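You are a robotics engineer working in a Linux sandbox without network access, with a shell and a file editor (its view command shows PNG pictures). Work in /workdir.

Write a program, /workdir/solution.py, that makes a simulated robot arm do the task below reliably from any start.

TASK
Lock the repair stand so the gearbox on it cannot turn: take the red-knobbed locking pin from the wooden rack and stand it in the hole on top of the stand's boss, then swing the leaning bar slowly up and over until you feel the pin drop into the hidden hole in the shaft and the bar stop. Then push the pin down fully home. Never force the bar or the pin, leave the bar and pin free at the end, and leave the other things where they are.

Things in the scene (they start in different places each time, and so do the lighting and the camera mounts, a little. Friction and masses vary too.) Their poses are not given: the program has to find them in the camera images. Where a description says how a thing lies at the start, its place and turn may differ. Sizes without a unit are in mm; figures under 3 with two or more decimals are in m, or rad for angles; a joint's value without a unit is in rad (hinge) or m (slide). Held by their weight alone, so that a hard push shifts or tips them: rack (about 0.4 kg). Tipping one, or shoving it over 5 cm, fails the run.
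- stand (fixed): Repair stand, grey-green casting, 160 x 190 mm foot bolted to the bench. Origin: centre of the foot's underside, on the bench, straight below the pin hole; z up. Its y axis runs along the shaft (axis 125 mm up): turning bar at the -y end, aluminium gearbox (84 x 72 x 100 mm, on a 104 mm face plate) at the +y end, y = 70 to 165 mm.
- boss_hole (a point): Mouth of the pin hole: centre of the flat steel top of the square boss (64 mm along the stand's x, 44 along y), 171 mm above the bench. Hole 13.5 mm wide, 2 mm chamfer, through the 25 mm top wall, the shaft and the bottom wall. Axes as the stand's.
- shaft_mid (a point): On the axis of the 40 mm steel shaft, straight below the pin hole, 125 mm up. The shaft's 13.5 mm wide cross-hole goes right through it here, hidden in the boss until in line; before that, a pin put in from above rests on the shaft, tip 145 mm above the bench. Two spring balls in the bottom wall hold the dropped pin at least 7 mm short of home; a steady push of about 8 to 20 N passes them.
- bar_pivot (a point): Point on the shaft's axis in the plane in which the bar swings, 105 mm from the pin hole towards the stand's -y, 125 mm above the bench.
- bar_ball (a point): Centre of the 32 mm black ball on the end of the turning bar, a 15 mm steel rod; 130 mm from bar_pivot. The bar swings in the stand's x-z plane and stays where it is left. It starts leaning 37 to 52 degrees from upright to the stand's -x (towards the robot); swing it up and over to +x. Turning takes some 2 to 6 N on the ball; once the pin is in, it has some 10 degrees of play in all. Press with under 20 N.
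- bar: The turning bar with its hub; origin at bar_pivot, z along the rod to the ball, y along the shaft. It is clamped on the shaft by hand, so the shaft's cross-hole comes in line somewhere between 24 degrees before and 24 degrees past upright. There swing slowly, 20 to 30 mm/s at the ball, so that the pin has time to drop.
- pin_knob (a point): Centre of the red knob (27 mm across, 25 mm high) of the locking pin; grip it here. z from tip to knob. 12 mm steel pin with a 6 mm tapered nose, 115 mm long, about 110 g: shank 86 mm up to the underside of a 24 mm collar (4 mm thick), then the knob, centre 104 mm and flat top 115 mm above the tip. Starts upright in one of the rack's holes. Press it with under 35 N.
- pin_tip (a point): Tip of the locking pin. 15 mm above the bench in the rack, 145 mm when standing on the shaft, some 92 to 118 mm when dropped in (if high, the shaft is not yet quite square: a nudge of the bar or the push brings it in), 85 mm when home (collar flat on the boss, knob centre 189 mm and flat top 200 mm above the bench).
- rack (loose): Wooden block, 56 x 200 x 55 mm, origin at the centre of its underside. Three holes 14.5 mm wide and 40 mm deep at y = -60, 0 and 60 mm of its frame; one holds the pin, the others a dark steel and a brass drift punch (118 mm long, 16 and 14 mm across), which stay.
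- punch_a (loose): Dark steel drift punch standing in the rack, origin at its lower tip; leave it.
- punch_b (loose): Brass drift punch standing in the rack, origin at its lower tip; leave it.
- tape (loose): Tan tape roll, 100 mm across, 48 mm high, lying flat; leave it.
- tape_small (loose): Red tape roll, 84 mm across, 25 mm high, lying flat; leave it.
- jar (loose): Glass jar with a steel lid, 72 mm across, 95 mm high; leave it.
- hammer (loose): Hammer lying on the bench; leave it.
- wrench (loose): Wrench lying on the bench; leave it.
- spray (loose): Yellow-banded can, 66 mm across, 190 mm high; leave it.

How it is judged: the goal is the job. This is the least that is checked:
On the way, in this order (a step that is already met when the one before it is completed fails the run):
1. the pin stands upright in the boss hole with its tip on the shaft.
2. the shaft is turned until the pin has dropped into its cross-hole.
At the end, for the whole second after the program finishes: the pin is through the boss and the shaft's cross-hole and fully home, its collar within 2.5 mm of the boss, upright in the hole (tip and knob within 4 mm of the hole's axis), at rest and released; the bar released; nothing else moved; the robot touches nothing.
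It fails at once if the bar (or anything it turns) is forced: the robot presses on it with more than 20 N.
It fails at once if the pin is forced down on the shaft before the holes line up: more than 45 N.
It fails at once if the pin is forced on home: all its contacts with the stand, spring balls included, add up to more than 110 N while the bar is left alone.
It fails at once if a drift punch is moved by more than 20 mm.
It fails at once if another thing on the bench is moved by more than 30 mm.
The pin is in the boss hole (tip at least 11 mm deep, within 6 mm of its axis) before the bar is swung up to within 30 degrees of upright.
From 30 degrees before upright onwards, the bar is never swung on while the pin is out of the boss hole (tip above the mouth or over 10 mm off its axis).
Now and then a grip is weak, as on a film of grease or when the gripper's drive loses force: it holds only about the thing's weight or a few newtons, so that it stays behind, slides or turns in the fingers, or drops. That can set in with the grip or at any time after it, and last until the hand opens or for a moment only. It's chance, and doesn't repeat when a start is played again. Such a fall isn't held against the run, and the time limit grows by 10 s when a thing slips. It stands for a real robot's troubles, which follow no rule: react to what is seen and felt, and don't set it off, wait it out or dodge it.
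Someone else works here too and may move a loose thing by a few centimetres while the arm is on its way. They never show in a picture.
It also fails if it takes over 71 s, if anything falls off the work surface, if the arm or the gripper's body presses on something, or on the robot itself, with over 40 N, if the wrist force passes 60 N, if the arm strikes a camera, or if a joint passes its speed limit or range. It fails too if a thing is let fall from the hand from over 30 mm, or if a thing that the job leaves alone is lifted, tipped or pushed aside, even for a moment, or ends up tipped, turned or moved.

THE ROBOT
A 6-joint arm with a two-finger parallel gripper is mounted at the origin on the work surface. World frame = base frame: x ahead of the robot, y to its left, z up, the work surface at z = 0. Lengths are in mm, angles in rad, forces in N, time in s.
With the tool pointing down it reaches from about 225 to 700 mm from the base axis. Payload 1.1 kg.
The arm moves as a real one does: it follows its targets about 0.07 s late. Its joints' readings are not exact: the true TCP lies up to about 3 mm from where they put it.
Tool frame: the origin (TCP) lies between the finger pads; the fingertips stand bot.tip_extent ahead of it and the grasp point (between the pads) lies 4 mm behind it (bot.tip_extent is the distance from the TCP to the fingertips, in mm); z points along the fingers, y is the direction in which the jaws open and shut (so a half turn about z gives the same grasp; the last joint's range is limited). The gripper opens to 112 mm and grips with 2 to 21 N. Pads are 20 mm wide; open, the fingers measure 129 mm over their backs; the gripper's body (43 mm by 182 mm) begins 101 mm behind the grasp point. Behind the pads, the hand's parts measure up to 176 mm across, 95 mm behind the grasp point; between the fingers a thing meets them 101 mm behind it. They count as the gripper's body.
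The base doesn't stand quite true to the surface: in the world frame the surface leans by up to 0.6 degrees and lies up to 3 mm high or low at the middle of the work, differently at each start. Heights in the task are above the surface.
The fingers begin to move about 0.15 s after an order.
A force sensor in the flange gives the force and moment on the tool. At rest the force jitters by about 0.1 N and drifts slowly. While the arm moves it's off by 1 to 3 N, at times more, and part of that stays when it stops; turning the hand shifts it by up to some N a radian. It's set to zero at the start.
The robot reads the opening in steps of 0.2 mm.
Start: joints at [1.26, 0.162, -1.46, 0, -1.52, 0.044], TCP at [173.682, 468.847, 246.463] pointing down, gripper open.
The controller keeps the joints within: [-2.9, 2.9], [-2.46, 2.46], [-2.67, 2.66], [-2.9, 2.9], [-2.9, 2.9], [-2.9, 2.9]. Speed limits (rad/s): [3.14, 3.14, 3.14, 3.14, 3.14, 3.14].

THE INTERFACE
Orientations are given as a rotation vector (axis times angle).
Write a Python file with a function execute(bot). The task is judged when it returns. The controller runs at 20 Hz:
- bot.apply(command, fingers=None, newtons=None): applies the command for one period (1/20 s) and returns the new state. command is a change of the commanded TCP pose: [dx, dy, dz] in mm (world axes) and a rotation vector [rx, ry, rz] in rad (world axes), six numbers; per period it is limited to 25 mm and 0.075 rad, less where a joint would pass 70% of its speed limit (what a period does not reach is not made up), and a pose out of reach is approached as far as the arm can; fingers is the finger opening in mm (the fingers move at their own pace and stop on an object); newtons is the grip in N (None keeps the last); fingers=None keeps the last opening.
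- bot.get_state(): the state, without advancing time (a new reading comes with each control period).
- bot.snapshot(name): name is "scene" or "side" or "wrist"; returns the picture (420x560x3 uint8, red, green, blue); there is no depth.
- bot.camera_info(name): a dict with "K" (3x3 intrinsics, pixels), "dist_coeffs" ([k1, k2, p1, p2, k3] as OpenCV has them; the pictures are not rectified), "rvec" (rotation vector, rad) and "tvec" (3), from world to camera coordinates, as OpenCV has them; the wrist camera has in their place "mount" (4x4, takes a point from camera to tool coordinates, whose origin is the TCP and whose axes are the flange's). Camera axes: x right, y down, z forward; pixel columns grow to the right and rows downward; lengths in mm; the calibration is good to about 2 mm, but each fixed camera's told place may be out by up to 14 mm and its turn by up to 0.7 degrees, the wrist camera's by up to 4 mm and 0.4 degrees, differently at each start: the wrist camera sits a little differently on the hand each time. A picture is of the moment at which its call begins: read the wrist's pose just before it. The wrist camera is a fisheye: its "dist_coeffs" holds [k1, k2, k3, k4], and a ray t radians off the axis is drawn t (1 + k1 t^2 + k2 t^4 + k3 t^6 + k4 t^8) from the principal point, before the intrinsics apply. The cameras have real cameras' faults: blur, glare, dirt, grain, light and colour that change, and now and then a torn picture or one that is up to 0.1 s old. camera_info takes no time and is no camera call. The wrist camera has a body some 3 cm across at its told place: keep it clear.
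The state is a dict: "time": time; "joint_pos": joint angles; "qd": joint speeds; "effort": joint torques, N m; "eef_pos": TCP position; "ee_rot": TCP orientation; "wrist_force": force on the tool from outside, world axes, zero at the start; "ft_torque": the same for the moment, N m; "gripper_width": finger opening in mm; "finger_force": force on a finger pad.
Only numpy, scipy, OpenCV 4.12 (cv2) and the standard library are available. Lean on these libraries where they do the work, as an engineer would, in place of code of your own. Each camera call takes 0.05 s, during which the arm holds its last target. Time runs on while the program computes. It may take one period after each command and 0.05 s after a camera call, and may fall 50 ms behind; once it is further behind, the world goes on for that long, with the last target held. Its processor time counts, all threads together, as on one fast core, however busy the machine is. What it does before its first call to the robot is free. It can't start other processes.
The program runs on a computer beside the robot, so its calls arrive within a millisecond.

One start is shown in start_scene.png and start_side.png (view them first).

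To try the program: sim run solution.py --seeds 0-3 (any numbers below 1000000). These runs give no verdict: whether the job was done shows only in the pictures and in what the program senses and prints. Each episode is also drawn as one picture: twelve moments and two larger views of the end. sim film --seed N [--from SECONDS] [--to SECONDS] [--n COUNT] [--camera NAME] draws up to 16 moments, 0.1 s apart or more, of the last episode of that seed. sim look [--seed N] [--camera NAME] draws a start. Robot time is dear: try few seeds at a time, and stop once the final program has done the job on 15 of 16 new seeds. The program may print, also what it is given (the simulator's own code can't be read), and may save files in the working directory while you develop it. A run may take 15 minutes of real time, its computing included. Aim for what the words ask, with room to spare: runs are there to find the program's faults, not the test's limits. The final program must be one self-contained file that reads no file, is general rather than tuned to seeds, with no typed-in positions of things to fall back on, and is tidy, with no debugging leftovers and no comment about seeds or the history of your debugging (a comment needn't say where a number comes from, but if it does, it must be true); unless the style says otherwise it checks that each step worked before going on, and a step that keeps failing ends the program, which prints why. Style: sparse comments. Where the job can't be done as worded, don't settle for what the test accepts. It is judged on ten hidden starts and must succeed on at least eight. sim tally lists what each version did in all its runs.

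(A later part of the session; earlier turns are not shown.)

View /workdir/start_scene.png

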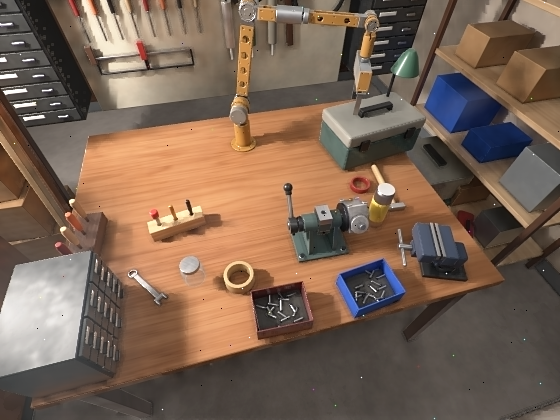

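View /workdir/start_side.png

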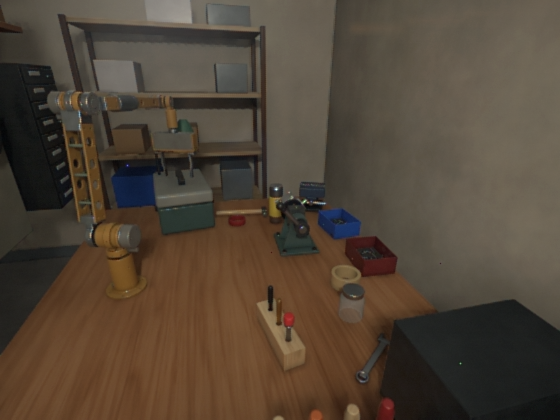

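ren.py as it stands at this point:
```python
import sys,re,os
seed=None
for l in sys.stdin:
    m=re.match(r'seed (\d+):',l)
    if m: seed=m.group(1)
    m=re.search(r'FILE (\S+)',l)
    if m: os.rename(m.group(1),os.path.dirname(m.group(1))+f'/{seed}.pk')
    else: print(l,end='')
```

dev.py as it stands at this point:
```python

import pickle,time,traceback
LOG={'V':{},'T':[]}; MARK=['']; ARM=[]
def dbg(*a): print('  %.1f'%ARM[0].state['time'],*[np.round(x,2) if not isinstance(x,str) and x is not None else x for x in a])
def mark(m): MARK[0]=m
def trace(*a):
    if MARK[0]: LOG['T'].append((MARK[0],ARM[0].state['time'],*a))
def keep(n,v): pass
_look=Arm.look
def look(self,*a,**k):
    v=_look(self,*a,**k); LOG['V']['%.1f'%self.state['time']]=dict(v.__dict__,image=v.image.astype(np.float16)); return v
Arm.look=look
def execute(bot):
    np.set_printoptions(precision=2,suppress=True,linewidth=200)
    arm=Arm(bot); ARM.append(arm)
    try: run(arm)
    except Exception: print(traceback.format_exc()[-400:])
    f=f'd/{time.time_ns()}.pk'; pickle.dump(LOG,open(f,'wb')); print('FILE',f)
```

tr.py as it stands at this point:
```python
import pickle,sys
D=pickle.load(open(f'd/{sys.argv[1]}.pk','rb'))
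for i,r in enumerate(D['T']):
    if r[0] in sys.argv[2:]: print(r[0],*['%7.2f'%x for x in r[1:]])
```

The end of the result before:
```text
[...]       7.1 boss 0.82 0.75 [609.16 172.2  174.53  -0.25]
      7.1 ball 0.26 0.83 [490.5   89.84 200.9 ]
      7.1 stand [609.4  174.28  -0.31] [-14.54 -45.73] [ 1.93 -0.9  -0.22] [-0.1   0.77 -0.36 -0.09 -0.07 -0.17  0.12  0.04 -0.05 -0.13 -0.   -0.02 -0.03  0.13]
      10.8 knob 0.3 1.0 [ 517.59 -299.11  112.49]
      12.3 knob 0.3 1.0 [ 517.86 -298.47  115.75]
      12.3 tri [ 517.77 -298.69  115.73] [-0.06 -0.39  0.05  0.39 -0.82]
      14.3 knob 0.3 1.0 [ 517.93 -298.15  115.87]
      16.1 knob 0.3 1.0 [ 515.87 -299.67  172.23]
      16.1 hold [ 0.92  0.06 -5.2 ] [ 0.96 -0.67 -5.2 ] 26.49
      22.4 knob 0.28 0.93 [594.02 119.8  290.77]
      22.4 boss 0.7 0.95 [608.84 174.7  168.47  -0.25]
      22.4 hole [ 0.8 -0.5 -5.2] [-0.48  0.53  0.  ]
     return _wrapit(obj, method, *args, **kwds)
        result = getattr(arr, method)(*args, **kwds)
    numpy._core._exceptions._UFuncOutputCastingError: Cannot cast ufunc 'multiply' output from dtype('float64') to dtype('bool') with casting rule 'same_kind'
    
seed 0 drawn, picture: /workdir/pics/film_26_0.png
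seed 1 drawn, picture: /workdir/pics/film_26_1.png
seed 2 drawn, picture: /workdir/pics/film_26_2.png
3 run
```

```bash
cd /workdir; sed -i 's/not isinstance(x,str) and/not isinstance(x,(str,bool,np.bool_)) and/' dev.py; cat vis.py fine.py arm.py task.py dev.py > p4.py; sim run p4.py --seeds 0-2 | python3 ren.py | grep -v -E '^ +[0-9.]+ (knob|ball|boss) 0\.'; python3 tr.py 0 insert swing press boss
```

```text
seed 0: ran (49.41 s, 0.06 s of it while the program computed)
  peaks (forces smoothed over 0.04 s; joint_speed as a share of its limit): {'wrist_N': 35.1, 'joint_speed': 0.53}
  printed:
      7.6 stand [634.56  53.75   2.1 ] [-16.79 -48.26] [2.11 0.06 1.36] [ 0.7   0.85  0.03  0.54  0.92 -0.43 -0.66  0.32 -0.59 -0.67 -0.28  0.48  0.15  0.13]
      13.0 tri [ 473.91 -312.39  117.54] [ 0.28 -0.07 -0.27  0.08 -0.36]
      16.9 hold [-0.15 -0.08 -5.12] [-0.81  0.7  -5.12] 26.24
      22.6 hole [-0.3   0.86 -5.12] [0.07 0.   0.  ]
      26.4 depth [-0.82  0.86 28.24] True [-0.05 -0.39  4.74]
      29.2 ballerr [-0.31  0.22  0.  ]
      38.6 stop 27.24
      40.5 top 214.5 3.7
      45.7 pressed [  0.64   0.51 200.49]
      47.2 boss [ 15.25  -5.07 201.66]
seed 1: ran (49.27 s, 0.07 s of it while the program computed)
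  peaks (forces smoothed over 0.04 s; joint_speed as a share of its limit): {'wrist_N': 35.34, 'joint_speed': 0.61}
  printed:
      7.5 stand [684.25 183.33  -0.74] [ 15.17 -40.76] [ 0.93  3.15 -0.51] [-0.25  0.37  1.26 -0.2   0.04  0.09  0.13  0.02  0.21  0.11 -0.27 -0.07  0.06 -0.06]
      13.4 tri [ 512.96 -406.26  117.8 ] [ 0.12 -0.1  -0.11  0.11 -0.3 ]
      17.3 hold [-1.1   0.23 -4.2 ] [-1.95 -0.23 -4.2 ] 26.49
      23.8 hole [-1.8   0.13 -4.2 ] [0.22 0.19 0.  ]
      27.7 depth [-1.03 -0.81 28.91] True [-1.07 -0.72  4.74]
      30.9 ballerr [-0.52 -0.13 -0.  ]
      37.2 stop 3.88
      39.6 top 215.5 2.67
      45.5 pressed [  0.58   1.17 199.31]
      47.1 boss [ 16.97   5.67 201.06]
seed 2: ran (49.41 s, 0.06 s of it while the program computed)
  peaks (forces smoothed over 0.04 s; joint_speed as a share of its limit): {'wrist_N': 36.53, 'joint_speed': 0.55}
  printed:
      7.1 stand [609.4  174.28  -0.31] [-14.54 -45.73] [ 1.93 -0.9  -0.22] [-0.1   0.77 -0.36 -0.09 -0.07 -0.17  0.12  0.04 -0.05 -0.13 -0.   -0.02 -0.03  0.13]
      12.3 tri [ 517.77 -298.69  115.73] [-0.06 -0.39  0.05  0.39 -0.82]
      16.1 hold [ 0.92  0.06 -5.2 ] [ 0.96 -0.67 -5.2 ] 26.49
      22.4 hole [ 0.8 -0.5 -5.2] [-0.48  0.53  0.  ]
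      26.1 depth [ 0.24  1.39 26.16] True [ 0.47 -0.3   4.97]
      29.4 ballerr [ 0.3  -0.28  0.  ]
      37.7 stop 18.81
      40.1 top 217.5 2.87
      45.7 pressed [ -0.08   0.12 200.55]
      47.2 boss [ 15.07  -4.91 201.52]
seed 0 drawn, picture: /workdir/pics/film_29_0.png
seed 1 drawn, picture: /workdir/pics/film_29_1.png
seed 2 drawn, picture: /workdir/pics/film_29_2.png
3 run
insert   24.16  634.24   53.97  280.12  280.99    0.09   -0.02    0.09
insert   24.21  634.25   53.96  280.14  280.09    0.13    0.08   -0.33
insert   24.26  634.28   53.97  280.12  279.19    0.31   -0.02   -0.40
insert   24.31  634.42   53.97  279.82  278.29    0.02   -0.27    0.25
insert   24.36  634.56   53.97  278.62  277.39   -0.09    0.11    0.26
insert   24.41  634.65   53.99  277.18  276.49   -0.17    0.18    0.43
insert   24.46  634.64   53.99  275.74  275.59   -0.48   -0.25    0.16
insert   24.51  634.60   53.98  274.27  274.69   -0.21   -0.20    0.54
insert   24.56  634.57   53.98  272.96  273.79    0.03    0.48    0.54
insert   24.61  634.57   53.97  272.00  272.89    0.62    0.45    0.67
insert   24.66  634.54   53.98  271.26  271.99   -0.00    0.70    0.50
insert   24.71  634.47   53.96  270.55  271.09   -0.31   -0.01    0.29
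insert   24.76  634.39   53.96  269.86  270.19   -0.62    0.35    0.13
insert   24.81  634.34   53.95  269.14  269.29   -0.47    0.34    0.39
insert   24.86  634.29   53.95  268.38  268.39    0.57    0.19    0.30
insert   24.91  634.25   53.94  267.57  267.49   -0.34    0.31    0.42
insert   24.96  634.22   53.93  266.75  266.59   -0.17    0.26    0.19
insert   25.01  634.20   53.93  265.90  265.69   -0.14   -0.31    0.47
insert   25.06  634.30   53.91  265.05  264.79    0.34   -0.21    0.45
insert   25.11  634.60   53.97  264.20  263.89    0.26    0.10    0.35
insert   25.16  634.54   53.89  264.01  262.99    0.20   -0.33    1.98
insert   25.21  634.52   53.85  263.71  262.09    0.23   -0.05    1.37
insert   25.26  634.77   53.90  262.11  261.19    0.57   -0.58    0.24
insert   25.31  634.53   53.83  260.73  260.29    0.27   -0.09    0.83
insert   25.36  634.51   53.72  259.72  259.39    0.32   -0.04    0.44
insert   25.41  634.48   53.52  258.58  258.49    0.55    0.49    0.33
insert   25.46  634.46   53.34  257.55  257.59   -0.03    0.18    0.15
insert   25.51  634.43   53.22  256.59  256.69    0.56   -0.40    0.73
insert   25.56  634.41   53.17  255.74  255.79    0.26    0.09    0.20
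insert   25.61  634.40   53.18  254.93  254.89    0.83   -0.22    0.36
insert   25.66  634.39   53.17  254.09  253.99    0.42    0.31    0.36
insert   25.71  634.38   53.18  253.26  253.09   -0.06   -0.07    0.68
insert   25.76  634.38   53.22  252.41  252.19    0.52    0.21    1.12
insert   25.81  634.37   53.29  251.53  251.29    0.43   -0.13    0.70
insert   25.86  634.37   53.36  250.67  250.39    0.42    0.21    0.63
insert   25.91  634.38   53.40  249.82  249.49    0.59   -0.03    0.68
insert   25.96  634.36   53.40  248.93  248.59    0.62   -0.52    0.81
insert   26.01  634.35   53.36  248.04  247.69    0.48   -0.25    0.92
insert   26.06  634.34   53.27  247.13  246.79    0.39   -0.32    1.16
insert   26.11  634.32   53.17  246.22  245.89    1.06   -0.44    1.00
insert   26.16  634.30   53.06  245.30  244.99    0.85   -0.73   -0.21
insert   26.21  634.31   52.98  244.38  244.09    0.37   -0.45    0.05
insert   26.26  634.38   52.94  243.82  243.19    0.42    0.09    1.94
insert   26.31  634.37   53.04  243.81  242.29    0.15   -0.35    2.55
insert   26.36  634.33   53.28  243.80  241.39    0.02   -0.42    3.67
insert   26.41  634.32   53.47  243.74  240.49   -0.05   -0.39    4.74
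swing   30.61  -50.36    0.44   -0.01    0.15   -0.75   -1.09   -2.74
swing   30.66  -49.58    0.14   -0.14    0.29   -1.15   -0.51   -3.05
swing   30.71  -48.81    0.40   -0.55   -0.04   -1.22    0.29   -2.75
swing   30.76  -48.04    0.27   -0.61   -0.41   -1.20    0.84   -2.43
swing   30.81  -47.27    1.26   -0.67    0.13   -1.55    0.66   -2.64
swing   30.86  -46.50    2.60   -1.19   -0.34   -2.63    0.50   -4.01
swing   30.91  -45.73    3.21   -2.88   -0.25   -3.41    0.50   -4.88
swing   30.96  -44.96    3.01   -3.48    0.16   -3.42    0.50   -4.79
swing   31.01  -44.19    3.11   -2.44   -0.50   -2.94    0.48   -4.22
swing   31.06  -43.41    3.05   -2.60   -0.09   -2.48    0.46   -3.59
swing   31.11  -42.64    3.06   -2.26    0.02   -2.10    0.43   -3.10
swing   31.16  -41.87    3.03   -2.27   -0.72   -1.81    0.40   -2.71
swing   31.21  -41.10    2.84   -2.29   -0.33   -1.60    0.35   -2.45
swing   31.26  -40.33    3.41   -1.87   -0.95   -1.65    0.31   -2.25
swing   31.31  -39.56    3.03   -1.56   -1.13   -1.69    0.28   -2.16
swing   31.36  -38.79    3.04   -2.21   -0.50   -1.54    0.23   -2.01
swing   31.41  -38.02    2.56   -2.36   -0.44   -1.34    0.19   -1.79
swing   31.46  -37.24    3.02   -2.88   -0.59   -1.21    0.15   -1.66
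swing   31.51  -36.47    2.92   -2.82   -0.71   -1.15    0.12   -1.59
swing   31.56  -35.70    2.73   -2.11   -0.31   -1.13    0.08   -1.55
swing   31.61  -34.93    2.65   -2.25   -0.54   -1.14    0.05   -1.55
swing   31.66  -34.16    2.72   -1.68   -0.86   -1.15    0.02   -1.53
swing   31.71  -33.39    3.34   -2.24   -0.54   -1.18    0.01   -1.50
swing   31.76  -32.92    2.70   -2.25   -0.95   -0.50   -0.04   -1.14
swing   31.81  -32.46    2.17   -2.20   -0.54   -0.23   -0.06   -0.95
swing   31.86  -32.00    2.49   -1.94   -0.63   -0.36   -0.06   -1.03
swing   31.91  -31.54    2.50   -1.42   -0.21   -0.52   -0.06   -1.13
swing   31.96  -31.07    3.02   -1.95   -0.52   -0.59   -0.06   -1.13
swing   32.01  -30.61    2.91   -2.51   -0.59   -0.61   -0.08   -1.12
swing   32.06  -30.15    2.78   -2.48   -0.66   -0.63   -0.08   -1.14
swing   32.11  -29.69    2.74   -1.78   -0.40   -0.65   -0.08   -1.15
swing   32.16  -29.22    2.58   -2.61   -0.38   -0.67   -0.10   -1.16
swing   32.21  -28.76    2.61   -1.87   -0.21   -0.66   -0.09   -1.15
swing   32.26  -28.30    2.69   -1.63   -0.42   -0.67   -0.11   -1.16
swing   32.31  -27.83    2.27   -0.87   -0.09   -0.68   -0.10   -1.14
swing   32.36  -27.37    2.56   -1.73   -0.24   -0.65   -0.11   -1.15
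swing   32.41  -26.91    2.81   -1.99   -0.77   -0.68   -0.11   -1.12
swing   32.46  -26.45    2.80   -2.18   -0.20   -0.65   -0.11   -1.12
swing   32.51  -25.98    2.72   -1.67   -0.35   -0.68   -0.11   -1.12
swing   32.56  -25.52    2.50   -1.84   -0.07   -0.66   -0.09   -1.11
swing   32.61  -25.06    2.49   -2.18    0.54   -0.68   -0.09   -1.12
swing   32.66  -24.59    2.20   -1.47    0.24   -0.69   -0.07   -1.08
swing   32.71  -24.13    2.52   -1.83   -0.34   -0.66   -0.04   -1.09
swing   32.76  -23.67    2.41   -2.77    0.12   -0.70   -0.04   -1.07
swing   32.81  -23.21    2.68   -1.95   -0.04   -0.67   -0.02   -1.04
swing   32.86  -22.74    3.01   -1.74    0.02   -0.68   -0.00   -1.06
swing   32.91  -22.28    2.75   -1.67    0.11   -0.71   -0.00   -1.03
swing   32.96  -21.82    2.32   -1.09    0.10   -0.68   -0.00   -1.03
swing   33.01  -21.36    2.92   -1.94    0.16   -0.71   -0.02   -1.06
swing   33.06  -20.89    2.81   -2.05    0.05   -0.72   -0.04   -1.03
swing   33.11  -20.43    2.42   -1.91   -0.32   -0.68   -0.04   -1.02
swing   33.16  -19.97    2.06   -1.43   -0.62   -0.71   -0.05   -1.03
swing   33.21  -19.50    2.07   -1.53   -0.57   -0.72   -0.05   -1.00
swing   33.26  -19.04    1.96   -1.32   -0.27   -0.68   -0.04   -1.00
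swing   33.31  -18.58    2.40   -1.56   -0.52   -0.73   -0.03   -1.02
swing   33.36  -18.12    1.93   -1.84    0.19   -0.72   -0.05   -0.97
swing   33.41  -17.65    2.25   -1.39    0.14   -0.69   -0.05   -0.96
swing   33.46  -17.19    2.76   -1.56   -0.49   -0.73   -0.04   -0.97
swing   33.51  -16.73    3.11   -2.00   -0.14   -0.73   -0.04   -0.94
swing   33.56  -16.26    2.03   -1.51    0.49   -0.71   -0.02   -0.95
swing   33.61  -15.80    2.07   -1.82   -0.06   -0.75   -0.02   -0.95
swing   33.66  -15.34    2.23   -1.58    0.30   -0.74   -0.02   -0.92
swing   33.71  -14.88    2.32   -1.71    0.02   -0.72   -0.01   -0.92
swing   33.76  -14.41    2.53   -1.25    0.00   -0.75    0.01   -0.94
swing   33.81  -13.95    1.77   -1.96    0.04   -0.76   -0.00   -0.92
swing   33.86  -13.49    2.09   -1.95    0.38   -0.74    0.00   -0.87
swing   33.91  -13.03    1.88   -1.92    0.61   -0.73    0.01   -0.85
swing   33.96  -12.56    2.37   -1.73    0.39   -0.74    0.03   -0.89
swing   34.01  -12.10    2.23   -1.97    0.30   -0.77    0.04   -0.90
swing   34.06  -11.64    1.86   -1.76    0.06   -0.76    0.03   -0.85
swing   34.11  -11.17    2.68   -2.04   -0.07   -0.75    0.04   -0.81
swing   34.16  -10.71    2.36   -2.03    0.41   -0.74    0.06   -0.82
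swing   34.21  -10.25    2.77   -1.41    0.19   -0.77    0.06   -0.86
swing   34.26   -9.79    2.49   -1.85    0.66   -0.79    0.08   -0.85
swing   34.31   -9.32    2.70   -1.38    0.05   -0.78    0.07   -0.81
swing   34.36   -8.86    1.79   -1.50   -0.02   -0.76    0.07   -0.76
swing   34.41   -8.40    2.36   -1.47    0.14   -0.75    0.08   -0.77
swing   34.46   -7.93    2.56   -1.60   -0.00   -0.77    0.10   -0.81
swing   34.51   -7.47    2.47   -2.12    0.06   -0.79    0.09   -0.80
swing   34.56   -7.01    3.28   -1.70   -0.17   -0.78    0.09   -0.76
swing   34.61   -6.55    2.76   -1.53    0.32   -0.77    0.08   -0.72
swing   34.66   -6.08    2.84   -1.96   -0.36   -0.76    0.09   -0.75
swing   34.71   -5.62    2.56   -1.70    0.19   -0.78    0.11   -0.77
swing   34.76   -5.16    1.89   -1.72   -0.13   -0.79    0.10   -0.75
swing   34.81   -4.70    2.22   -1.65   -0.35   -0.78    0.10   -0.70
swing   34.86   -4.23    2.62   -1.51   -0.64   -0.76    0.11   -0.67
swing   34.91   -3.77    2.77   -1.47   -0.23   -0.77    0.10   -0.72
swing   34.96   -3.31    2.30   -1.18    0.23   -0.80    0.12   -0.74
swing   35.01   -2.84    2.37   -0.89   -0.10   -0.79    0.11   -0.71
swing   35.06   -2.38    2.33   -1.23    0.06   -0.78    0.11   -0.66
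swing   35.11   -1.92    1.75   -1.18   -0.24   -0.77    0.10   -0.64
swing   35.16   -1.46    1.91   -1.10    0.30   -0.78    0.11   -0.67
swing   35.21   -0.99    2.58   -1.52   -0.19   -0.79    0.11   -0.70
swing   35.26   -0.53    2.27   -1.82    0.65   -0.79    0.10   -0.68
swing   35.31   -0.07    3.41   -2.31   -0.03   -0.78    0.09   -0.63
swing   35.36    0.40    2.39   -1.77    0.08   -0.78    0.09   -0.61
swing   35.41    0.86    2.62   -1.16   -0.01   -0.77    0.09   -0.64
swing   35.46    1.32    2.88   -1.64    0.26   -0.79    0.07   -0.66
swing   35.51    1.78    2.45   -1.75    0.18   -0.80    0.07   -0.62
swing   35.56    2.25    2.19   -1.72    0.40   -0.78    0.06   -0.58
swing   35.61    2.71    2.58   -1.32    0.17   -0.77    0.06   -0.58
swing   35.66    3.17    2.13   -1.32   -0.34   -0.77    0.05   -0.60
swing   35.71    3.63    2.76   -1.21   -0.10   -0.79    0.04   -0.61
swing   35.76    4.10    1.94   -1.24   -0.37   -0.78    0.03   -0.57
swing   35.81    4.56    2.33   -1.20   -0.76   -0.77    0.03   -0.54
swing   35.86    5.02    2.92   -1.20   -0.20   -0.77    0.04   -0.54
swing   35.91    5.49    2.25   -1.25    0.27   -0.77    0.04   -0.57
swing   35.96    5.95    2.41   -1.58   -0.31   -0.78    0.03   -0.55
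swing   36.01    6.41    2.50   -1.91   -0.21   -0.77    0.02   -0.52
swing   36.06    6.87    2.27   -1.57   -0.53   -0.76    0.03   -0.49
swing   36.11    7.34    2.59   -1.25   -0.09   -0.77    0.03   -0.52
swing   36.16    7.80    2.65   -1.07   -0.23   -0.78    0.03   -0.53
swing   36.21    8.26    2.35   -1.03    0.53   -0.78    0.03   -0.50
swing   36.26    8.72    2.94   -0.55    0.08   -0.75    0.02   -0.47
swing   36.31    9.19    2.51   -1.25    0.16   -0.76    0.03   -0.47
swing   36.36    9.65    2.91   -0.76    0.47   -0.76    0.03   -0.48
swing   36.41   10.11    2.82   -0.38   -0.60   -0.77    0.02   -0.48
swing   36.46   10.58    2.48   -1.35    0.11   -0.76    0.03   -0.45
swing   36.51   11.04    1.96   -1.25   -0.04   -0.75    0.03   -0.41
swing   36.56   11.50    1.86   -1.30   -0.03   -0.74    0.03   -0.42
swing   36.61   11.96    2.44   -0.74   -0.29   -0.73    0.04   -0.43
swing   36.66   12.43    2.53   -0.87    0.07   -0.72    0.04   -0.43
swing   36.71   12.89    2.49   -0.91    0.05   -0.68    0.02   -0.41
swing   36.76   13.35    2.14   -0.86   -0.04   -0.60    0.02   -0.47
swing   36.81   13.82    2.22   -1.20    0.13   -0.66    0.03   -0.62
swing   36.86   14.28    1.81   -1.18    0.22   -0.37    0.02   -0.64
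swing   36.91   14.74    1.49   -0.79   -0.32   -0.57    0.01   -0.65
swing   36.96   15.20    1.98   -1.28   -0.41   -0.49    0.00   -0.60
swing   37.01   15.67    1.42   -0.88   -0.33   -0.45   -0.00   -0.58
swing   37.06   16.13    1.84   -0.82   -0.06   -0.51   -0.01   -0.55
swing   37.11   16.59    2.42   -1.20    0.55   -0.60   -0.00   -0.50
swing   37.16   17.05    2.60   -1.25   -0.21   -0.58   -0.01   -0.47
swing   37.21   17.52    1.79   -1.28    0.40   -0.52   -0.01   -0.76
swing   37.26   17.98    1.74   -1.38    0.06   -0.54   -0.03   -1.47
swing   37.31   18.44    2.15   -0.43    0.51   -0.27    0.01   -1.31
swing   37.36   18.91    1.50   -1.02   -0.27   -0.26    0.05   -1.43
swing   37.41   19.37    2.20   -0.07   -0.47   -0.94    0.02   -1.08
swing   37.46   19.83    2.77   -0.56    0.41   -0.98    0.04   -1.03
swing   37.51   20.29    1.71   -0.38    0.44   -0.14    0.09   -1.04
swing   37.56   20.76    2.01   -0.76   -0.24   -0.18    0.08   -0.94
swing   37.61   21.22    2.27    0.32    0.10   -0.85    0.08   -0.66
swing   37.66   21.68    2.56   -0.34    0.40   -1.28    0.10   -0.42
swing   37.71   22.15    2.81   -0.39   -0.21   -1.22    0.10   -0.38
swing   37.76   22.61    2.16   -0.92    0.28   -0.32    0.15   -0.41
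swing   37.81   23.07    2.48   -0.82   -0.35   -0.28    0.12   -0.35
swing   37.86   23.53    3.01   -0.05   -0.27   -1.01    0.12   -0.01
swing   37.91   24.00    2.91   -0.76    0.11   -1.41    0.13    0.22
swing   37.96   24.46    3.35   -0.84   -0.19   -1.48    0.12    0.25
swing   38.01   24.92    4.19   -1.15   -0.46   -0.97    0.15    0.31
swing   38.06   25.38    5.34   -0.34   -0.60   -1.43    0.14    0.46
swing   38.11   25.85    5.92   -1.57    0.36   -1.39    0.17    0.57
swing   38.16   26.31    5.80   -0.56    0.32   -1.97    0.18    0.95
swing   38.21   26.77    6.57   -1.20    0.40   -2.43    0.22    1.04
swing   38.26   27.24    8.39   -1.18    0.20   -2.51    0.24    1.31
swing   38.31   27.24    7.75   -0.41    0.20   -0.46    0.24    0.46
swing   38.36   27.24    6.33   -0.71   -0.04    1.28    0.23   -0.45
swing   38.41   27.24    3.92   -1.20   -0.06    2.96    0.21   -1.25
swing   38.46   27.24    2.84   -1.02   -0.60    2.26    0.04   -1.31
swing   38.51   27.24    2.41   -0.04   -0.56    1.79   -0.05   -1.29
swing   38.56   27.24    1.90   -0.45   -0.88    1.55   -0.07   -1.27
press   41.56  634.96   53.75  235.83  236.60   -0.11   -0.00    0.16
press   41.61  634.96   53.74  235.83  236.00    0.11    0.07    0.11
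press   41.66  634.99   53.75  235.83  235.40    0.11    0.42    0.03
press   41.71  635.13   53.76  235.54  234.80   -0.07   -0.27   -0.13
press   41.76  635.17   53.79  234.91  234.20   -0.09    0.42    0.22
press   41.81  635.14   53.76  234.17  233.60   -0.43   -0.06   -0.18
press   41.86  635.11   53.72  233.45  233.00   -0.59   -0.40    0.37
press   41.91  635.08   53.68  232.72  232.40   -0.06   -0.25    0.35
press   41.96  635.05   53.64  232.02  231.80   -0.14   -0.55    0.58
press   42.01  635.03   53.63  231.33  231.20   -0.02   -0.26    0.25
press   42.06  635.01   53.62  230.65  230.60    0.19   -0.32    0.24
press   42.11  635.00   53.61  229.99  230.00   -0.21   -0.22    0.45
press   42.16  634.99   53.60  229.34  229.40    0.10   -0.24    0.01
press   42.21  634.99   53.60  228.69  228.80    0.53    0.46    0.17
press   42.26  634.98   53.60  228.04  228.20    0.01   -0.01    0.44
press   42.31  634.98   53.60  227.41  227.60    0.06   -0.32    0.37
press   42.36  634.97   53.64  226.78  227.00   -0.03   -0.65    0.14
press   42.41  634.96   53.66  226.26  226.40   -0.05   -0.10    0.26
press   42.46  634.97   53.65  225.73  225.80   -0.11   -0.38    0.03
press   42.51  634.97   53.66  225.17  225.20   -0.07   -0.43    0.43
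press   42.56  634.96   53.65  224.57  224.60   -0.41    0.04    0.50
press   42.61  634.96   53.65  223.96  224.00   -0.28   -0.16    0.71
press   42.66  634.96   53.65  223.36  223.40    0.32   -0.01    0.29
press   42.71  634.96   53.65  222.75  222.80    0.09   -0.31    0.65
press   42.76  634.96   53.65  222.13  222.20   -0.07   -0.14    0.28
press   42.81  634.96   53.66  221.54  221.60    0.29    0.41    0.39
press   42.86  634.96   53.66  221.06  221.00   -0.04    0.51    1.95
press   42.91  634.97   53.66  221.06  220.40   -0.01    0.33    1.84
press   42.96  634.98   53.66  221.03  219.80   -0.23    0.08    2.75
press   43.01  635.01   53.66  221.00  219.20   -1.10    0.18    3.64
press   43.06  635.04   53.70  220.96  218.60   -1.08    0.19    4.67
press   43.11  635.10   53.76  220.88  218.00   -1.62    0.59    5.31
press   43.16  635.16   53.88  220.74  217.40   -1.63    0.70    6.32
press   43.21  635.19   53.91  220.64  216.80   -1.93    0.50    6.35
press   43.26  635.20   53.96  220.34  216.20   -2.05    0.77    7.23
press   43.31  635.22   53.98  220.10  215.60   -1.95    0.27    7.21
press   43.36  635.22   53.99  219.71  215.00   -2.21    1.19    7.48
press   43.41  635.24   54.00  219.41  214.40   -2.58    1.12    7.06
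press   43.46  635.26   54.00  218.95  213.80   -2.56    0.91    7.99
press   43.51  635.29   54.02  218.51  213.20   -2.55    0.99    8.16
press   43.56  635.31   54.02  218.25  212.60   -2.49    1.16    8.75
press   43.61  635.32   54.04  218.07  212.00   -3.06    0.57    9.01
press   43.66  635.33   54.05  217.80  211.40   -3.27    0.89    9.70
press   43.71  635.33   54.06  217.58  210.80   -2.90    0.83    9.25
press   43.76  635.34   54.09  217.22  210.20   -3.51    1.17   10.26
press   43.81  635.35   54.09  217.02  209.60   -3.55    0.73   10.77
press   43.86  635.32   54.07  216.63  209.00   -3.80    1.13   10.66
press   43.91  635.29   54.09  216.07  208.40   -3.19    0.68    9.72
press   43.96  635.22   54.11  214.41  207.80   -2.27    0.62    6.04
press   44.01  635.10   54.08  212.70  207.20   -1.48    0.28    4.37
press   44.06  635.07   54.08  211.82  206.60   -1.40    0.27    5.16
press   44.11  635.09   54.11  211.37  206.00   -1.70    0.35    5.59
press   44.16  635.07   54.12  210.85  205.40   -2.08    0.92    6.64
press   44.21  635.09   54.15  210.82  204.80   -2.82    1.03    8.15
press   44.26  635.09   54.16  210.80  204.20   -3.00    1.07    9.53
press   44.31  635.10   54.16  210.77  203.60   -3.60    1.28   10.98
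press   44.36  635.11   54.17  210.74  203.00   -4.39    0.88   12.02
press   44.41  635.12   54.17  210.73  202.40   -5.06    0.93   13.43
press   44.46  635.13   54.16  210.72  201.80   -5.34    1.18   13.80
press   44.51  635.13   54.18  210.70  201.20   -5.42    1.16   14.28
press   44.56  635.14   54.18  210.71  200.60   -5.93    1.20   15.61
press   44.61  635.14   54.18  210.70  200.00   -6.14    0.97   16.19
press   44.66  635.14   54.18  210.68  199.40   -5.99    1.22   16.31
press   44.71  635.14   54.18  210.67  198.80   -6.93    1.04   17.40
press   44.76  635.15   54.19  210.68  198.20   -7.15    1.11   17.74
press   44.81  635.15   54.19  210.67  197.60   -7.43    1.14   18.50
press   44.86  635.16   54.18  210.66  197.00   -7.75    1.07   19.54
press   44.91  635.16   54.19  210.64  196.40   -7.62    1.21   19.73
press   44.96  635.17   54.19  210.64  195.80   -8.25    1.05   20.36
press   45.01  635.17   54.20  210.64  195.20   -8.44    0.96   21.21
press   45.06  635.18   54.20  210.64  194.60   -9.00    0.97   21.67
press   45.11  635.18   54.21  210.62  194.00   -9.14    1.17   22.29
press   45.16  635.19   54.21  210.63  193.40   -9.17    0.96   22.34
press   45.21  635.17   54.22  210.62  192.80   -9.17    0.86   22.49
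press   45.26  635.18   54.21  210.63  192.20   -9.17    0.92   22.49
press   45.31  635.18   54.21  210.64  191.60   -9.61    1.32   22.11
press   45.36  635.17   54.21  210.62  191.00   -9.80    1.14   23.95
press   45.41  635.18   54.22  210.62  190.40   -9.88    1.11   24.12
press   45.46  635.18   54.22  210.60  189.80  -10.60    1.03   24.90
press   45.51  635.20   54.24  210.60  189.20  -11.04    0.82   24.95
press   45.56  635.22   54.24  210.61  188.60  -11.48    0.65   25.59
press   45.61  635.24   54.26  210.60  188.00  -12.20    0.56   25.80
press   45.66  635.26   54.27  210.60  187.40  -12.39    0.75   26.42
boss   46.86  649.77   48.59  211.78  177.40    0.29   -0.14   -0.21
boss   46.91  649.77   48.59  211.79  176.65   -0.08    0.11   -0.18
boss   46.96  649.78   48.60  211.77  175.90   -0.43   -0.14    0.86
boss   47.01  649.79   48.61  211.77  175.15   -0.77    0.02    1.66
boss   47.06  649.82   48.63  211.77  174.40   -1.37    0.41    2.38
boss   47.11  649.83   48.64  211.77  173.65   -2.06   -0.09    3.37
boss   47.16  649.87   48.66  211.76  172.90   -2.01    0.23    4.45
boss   47.21  649.87   48.68  211.76  172.15   -2.90    0.34    5.18
```

View /workdir/pics/film_29_1.png

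```bash
cd /workdir; for s in 1 2; do python3 tr.py $s swing | awk 'NR%6==0' | head -30;  python3 tr.py $s swing | tail -22; python3 tr.py $s press | awk 'NR%3==0'; done; cat > sheet.py <<'E'
import pickle,sys,cv2,numpy as np
D=pickle.load(open(f'd/{sys.argv[1]}.pk','rb'));T=[]
for k,v in D['V'].items():
    if len(sys.argv)>2 and not float(sys.argv[2])<=float(k)<=float(sys.argv[3]): continue
    im=np.clip(v['image'].astype(np.float32)[...,::-1]*120,0,255).astype(np.uint8).copy(); cv2.putText(im,k,(5,25),0,.9,(0,255,0),2);T.append(im)
while len(T)%3: T.append(T[0]*0)
cv2.imwrite('m0.png',np.vstack([np.hstack(T[i:i+3]) for i in range(0,len(T),3)]))
E
python3 sheet.py 1 20 60
```

View /workdir/m0.png

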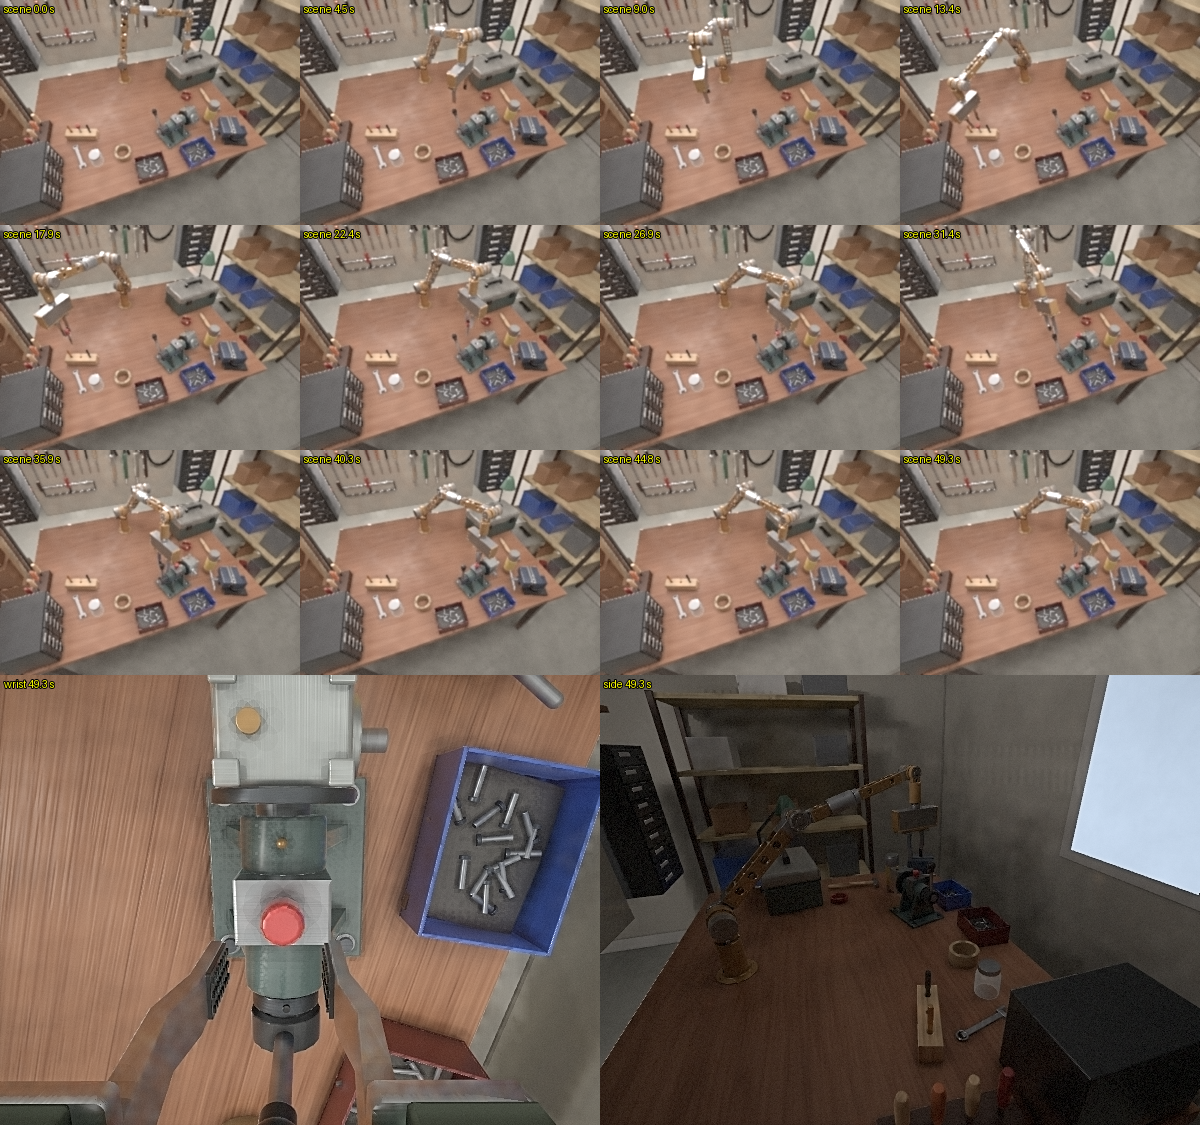

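```text
swing   32.52  -39.00    2.80   -1.67   -0.43   -2.93    1.09   -3.19
swing   32.82  -34.37    2.10   -1.18   -1.05   -2.64    0.82   -2.48
swing   33.12  -31.29    2.79   -1.49   -0.64   -0.88    0.82   -0.85
swing   33.42  -28.51    2.44   -1.04   -0.78   -0.31    0.83   -0.16
swing   33.72  -25.74    1.28   -1.13   -0.64   -0.19    0.75   -0.03
swing   34.02  -22.96    1.81   -0.72   -0.18   -0.23    0.65   -0.02
swing   34.32  -20.18    1.80   -1.15    0.04   -0.25    0.61    0.08
swing   34.62  -17.41    1.18   -1.49   -0.63   -0.27    0.55    0.15
swing   34.92  -14.63    1.21   -0.89   -0.00   -0.31    0.48    0.14
swing   35.22  -11.85    1.37   -0.66   -0.03   -0.34    0.43    0.18
swing   35.52   -9.08   -0.08   -0.24    0.25    0.00    0.28    0.09
swing   35.82   -6.30    0.56   -0.04   -0.10   -0.02    0.27    0.25
swing   36.12   -3.52    1.30    0.12   -0.29   -0.07    0.29    0.46
swing   36.42   -0.75    0.98   -0.03    0.41   -0.45   -0.12   -0.48
swing   36.72    2.03    2.06   -0.49    0.20   -1.06   -0.23   -0.01
swing   37.02    3.88    3.70   -1.05    0.63    1.56   -0.20    0.39
swing   36.17   -3.06    0.87    0.45   -0.66   -0.06    0.29    0.50
swing   36.22   -2.60    0.40    0.02   -0.56    0.06    0.23    0.24
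swing   36.27   -2.13   -0.02   -0.16   -0.48    0.06    0.03   -0.46
swing   36.32   -1.67    0.76    0.20   -0.42    0.02   -0.05   -0.38
swing   36.37   -1.21    0.30    0.13    0.31   -0.01   -0.09   -0.46
swing   36.42   -0.75    0.98   -0.03    0.41   -0.45   -0.12   -0.48
swing   36.47   -0.28    0.64   -0.23   -0.02    0.29   -0.29   -0.40
swing   36.52    0.18    0.16    0.53    0.13   -0.01   -0.28   -0.36
swing   36.57    0.64    0.74    1.20   -0.16   -0.77   -0.29   -0.29
swing   36.62    1.11    1.89    0.74   -0.06   -1.06   -0.28   -0.28
swing   36.67    1.57    1.69   -0.40    0.08   -0.68   -0.29   -0.07
swing   36.72    2.03    2.06   -0.49    0.20   -1.06   -0.23   -0.01
swing   36.77    2.49    2.71   -0.93   -0.28   -1.57   -0.11    0.02
swing   36.82    2.96    4.26    0.65    0.00   -1.50   -0.14    0.26
swing   36.87    3.42    4.60   -0.84    0.24   -1.96   -0.16    0.38
swing   36.92    3.88    5.95   -0.09    0.28   -2.79   -0.16    0.47
swing   36.97    3.88    4.92   -0.55   -0.06   -0.39   -0.15    0.44
swing   37.02    3.88    3.70   -1.05    0.63    1.56   -0.20    0.39
swing   37.07    3.88    1.50   -0.19    0.59    3.45   -0.11    0.52
swing   37.12    3.88   -0.21    1.46    0.57    2.37    0.46    0.26
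swing   37.17    3.88   -1.08    0.79    0.12    1.76    1.02    0.23
swing   37.22    3.88   -1.27    1.17    0.39    1.52    1.37    0.40
press   40.77  685.31  184.37  233.86  233.56    0.17    0.32    0.22
press   40.92  685.33  184.39  231.07  231.76    0.37    0.05    0.10
press   41.07  685.22  184.36  229.85  229.96    0.33   -0.01    0.26
press   41.22  685.15  184.34  228.72  228.16    0.51   -0.33   -0.02
press   41.37  685.11  184.32  227.20  226.36    0.03   -0.47    0.82
press   41.52  685.08  184.32  225.50  224.56    0.21   -0.37    0.73
press   41.67  685.08  184.31  223.71  222.76   -0.30    0.20    0.05
press   41.82  685.08  184.31  221.91  220.96   -0.29   -0.46    0.61
press   41.97  685.08  184.32  220.11  219.16    0.08   -0.22    0.46
press   42.12  685.08  184.31  218.31  217.36    0.18   -0.62    0.36
press   42.27  685.09  184.33  217.11  215.56   -0.51   -0.17    1.52
press   42.42  685.13  184.34  217.01  213.76   -1.29   -0.21    3.47
press   42.57  685.17  184.44  216.70  211.96   -1.98    0.25    6.14
press   42.72  685.18  184.47  215.56  210.16   -2.00   -0.03    6.76
press   42.87  685.17  184.50  214.18  208.36   -2.71   -0.38    6.37
press   43.02  685.18  184.50  213.63  206.56   -3.08   -0.08    8.48
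press   43.17  685.19  184.50  213.52  204.76   -3.86    0.04    9.98
press   43.32  685.20  184.54  213.34  202.96   -4.33   -0.03   10.84
press   43.47  685.09  184.57  210.24  201.16   -3.26    0.10    6.13
press   43.62  684.92  184.54  206.81  199.36   -2.75    0.27    7.86
press   43.77  684.94  184.57  206.72  197.56   -4.30   -0.12   11.67
press   43.92  684.95  184.58  206.71  195.76   -4.90   -0.45   13.40
press   44.07  684.95  184.57  206.69  193.96   -6.01   -0.49   14.96
press   44.22  684.95  184.58  206.67  192.16   -6.57   -0.69   16.93
press   44.37  684.95  184.59  206.65  190.36   -7.16   -0.79   18.12
press   44.52  684.96  184.61  206.62  188.56   -8.02   -0.79   19.90
press   44.67  684.96  184.62  206.60  186.76   -8.82   -1.06   21.39
press   44.82  684.97  184.62  206.58  184.96   -9.41   -1.60   22.58
press   44.97  684.97  184.63  206.60  183.16   -9.72   -1.56   22.89
press   45.12  684.97  184.65  206.60  181.36  -10.52   -1.48   23.53
press   45.27  685.01  184.66  206.59  179.56  -12.00   -1.90   24.58
press   45.42  685.05  184.68  206.57  177.76  -12.85   -2.22   25.73
swing   31.01  -43.97   -0.20    0.18   -0.09   -1.97    0.33   -2.19
swing   31.31  -39.34    2.24   -2.18    0.07   -3.03   -0.17   -2.95
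swing   31.61  -34.71    2.78   -1.38   -0.57   -1.73   -0.61   -1.67
swing   31.91  -31.63    2.79   -1.77   -0.97   -0.99   -0.87   -1.22
swing   32.21  -28.85    2.67   -1.66   -0.59   -1.11   -0.95   -1.19
swing   32.51  -26.08    2.52   -1.78    0.19   -1.10   -1.02   -1.16
swing   32.81  -23.30    2.24   -0.88   -0.33   -1.08   -0.91   -1.08
swing   33.11  -20.52    2.45   -1.25    0.00   -1.11   -0.93   -1.06
swing   33.41  -17.75    2.46   -0.69   -0.05   -1.10   -0.90   -0.98
swing   33.71  -14.97    1.89   -1.58    0.62   -1.16   -0.84   -0.94
swing   34.01  -12.19    1.87   -1.03    0.04   -1.17   -0.76   -0.91
swing   34.31   -9.42    1.55   -0.81   -0.30   -1.19   -0.71   -0.78
swing   34.61   -6.64    2.27   -0.57   -0.29   -1.18   -0.68   -0.76
swing   34.91   -3.86    1.82   -0.23   -0.02   -1.22   -0.70   -0.76
swing   35.21   -1.09    1.55   -0.50   -0.55   -1.20   -0.78   -0.69
swing   35.51    1.69    1.85   -0.25   -0.30   -1.19   -0.78   -0.63
swing   35.81    4.47    1.05   -0.90   -0.12   -1.19   -0.77   -0.60
swing   36.11    7.24    1.69    0.33   -1.12   -1.07   -0.82   -0.66
swing   36.41   10.02    1.31    0.19    0.18   -1.33   -0.79   -0.39
swing   36.71   12.80    1.11   -0.49   -0.23   -1.19   -0.80   -0.33
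swing   37.01   15.57    1.39   -0.45   -0.69   -1.24   -0.80   -0.30
swing   37.31   18.35    5.01   -0.39   -0.01   -2.73   -0.57    0.13
swing   37.61   18.81    0.95   -0.59   -0.43    1.88   -0.70   -1.48
swing   36.61   11.87    1.05   -0.11   -0.11   -1.20   -0.79   -0.24
swing   36.66   12.33    1.34   -0.57   -0.29   -1.19   -0.79   -0.29
swing   36.71   12.80    1.11   -0.49   -0.23   -1.19   -0.80   -0.33
swing   36.76   13.26    1.43   -0.07   -0.45   -1.19   -0.80   -0.36
swing   36.81   13.72    1.18   -0.45   -0.54   -1.18   -0.81   -0.36
swing   36.86   14.19    0.98   -0.12   -0.37   -1.17   -0.80   -0.37
swing   36.91   14.65    1.03   -0.20    0.20   -1.17   -0.81   -0.37
swing   36.96   15.11    1.36   -0.48   -0.50   -1.16   -0.80   -0.35
swing   37.01   15.57    1.39   -0.45   -0.69   -1.24   -0.80   -0.30
swing   37.06   16.04    1.43   -0.26   -1.04   -1.34   -0.80   -0.25
swing   37.11   16.50    1.45   -0.41   -0.37   -1.52   -0.78   -0.19
swing   37.16   16.96    2.09   -0.06    0.19   -1.76   -0.75   -0.12
swing   37.21   17.42    3.54    0.29    0.07   -2.08   -0.67   -0.04
swing   37.26   17.89    3.88   -0.16   -0.49   -2.41   -0.57    0.05
swing   37.31   18.35    5.01   -0.39   -0.01   -2.73   -0.57    0.13
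swing   37.36   18.81    6.34   -0.55   -0.43   -3.16   -0.55    0.23
swing   37.41   18.81    6.04   -1.45   -0.44   -0.86   -0.57   -1.05
swing   37.46   18.81    5.26   -1.92    0.30    1.00   -0.54   -1.77
swing   37.51   18.81    2.81   -1.31   -0.32    2.87   -0.59   -2.07
swing   37.56   18.81    1.93    1.24   -0.10    2.20   -0.65   -1.51
swing   37.61   18.81    0.95   -0.59   -0.43    1.88   -0.70   -1.48
swing   37.66   18.81    0.98   -0.82   -0.46    1.78   -0.93   -1.64
press   41.26  608.83  174.05  236.37  235.99    0.22   -0.23    0.28
press   41.41  608.96  174.09  234.63  234.19   -0.45   -0.27   -0.05
press   41.56  608.82  174.05  232.50  232.39    0.23   -0.81   -0.00
press   41.71  608.74  174.02  230.48  230.59   -0.13   -0.01    0.26
press   41.86  608.71  174.02  228.55  228.79   -0.47   -0.19    0.02
press   42.01  608.69  174.01  226.87  226.99   -0.34   -0.16    0.28
press   42.16  608.68  174.01  225.14  225.19    0.10   -0.51    0.25
press   42.31  608.68  174.01  223.33  223.39   -0.11   -0.07    0.86
press   42.46  608.68  174.01  221.51  221.59    0.31   -0.24    0.42
press   42.61  608.68  174.00  219.71  219.79    0.27   -0.70    0.30
press   42.76  608.64  174.03  219.15  217.99   -0.29   -0.09    2.18
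press   42.91  608.64  174.06  219.00  216.19   -0.25    0.15    5.11
press   43.06  608.60  174.11  218.47  214.39   -0.63    0.37    7.00
press   43.21  608.61  174.19  217.92  212.59   -1.21    0.62    7.80
press   43.36  608.66  174.26  216.79  210.79   -1.39    0.41    8.31
press   43.51  608.71  174.30  215.63  208.99   -1.34    0.85    9.37
press   43.66  608.76  174.36  215.01  207.19   -2.21    0.90   11.14
press   43.81  608.79  174.40  214.31  205.39   -1.96    1.02   10.65
press   43.96  608.44  174.14  209.85  203.59   -0.31    0.32    4.53
press   44.11  608.46  174.22  208.51  201.79   -1.11    0.98    7.71
press   44.26  608.51  174.25  208.43  199.99   -2.77    0.55   11.34
press   44.41  608.53  174.31  208.39  198.19   -4.46    0.33   14.10
press   44.56  608.56  174.33  208.35  196.39   -5.58   -0.13   15.63
press   44.71  608.59  174.36  208.34  194.59   -6.10    0.02   18.16
press   44.86  608.62  174.43  208.31  192.79   -7.06   -0.22   19.86
press   45.01  608.65  174.47  208.28  190.99   -8.11   -0.68   21.99
press   45.16  608.65  174.50  208.27  189.19   -8.04   -0.16   22.29
press   45.31  608.66  174.51  208.27  187.39   -8.96   -0.37   23.62
press   45.46  608.76  174.77  208.25  185.59  -10.05   -0.40   24.98
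press   45.61  608.83  174.88  208.25  183.79  -11.52   -1.41   25.84
```

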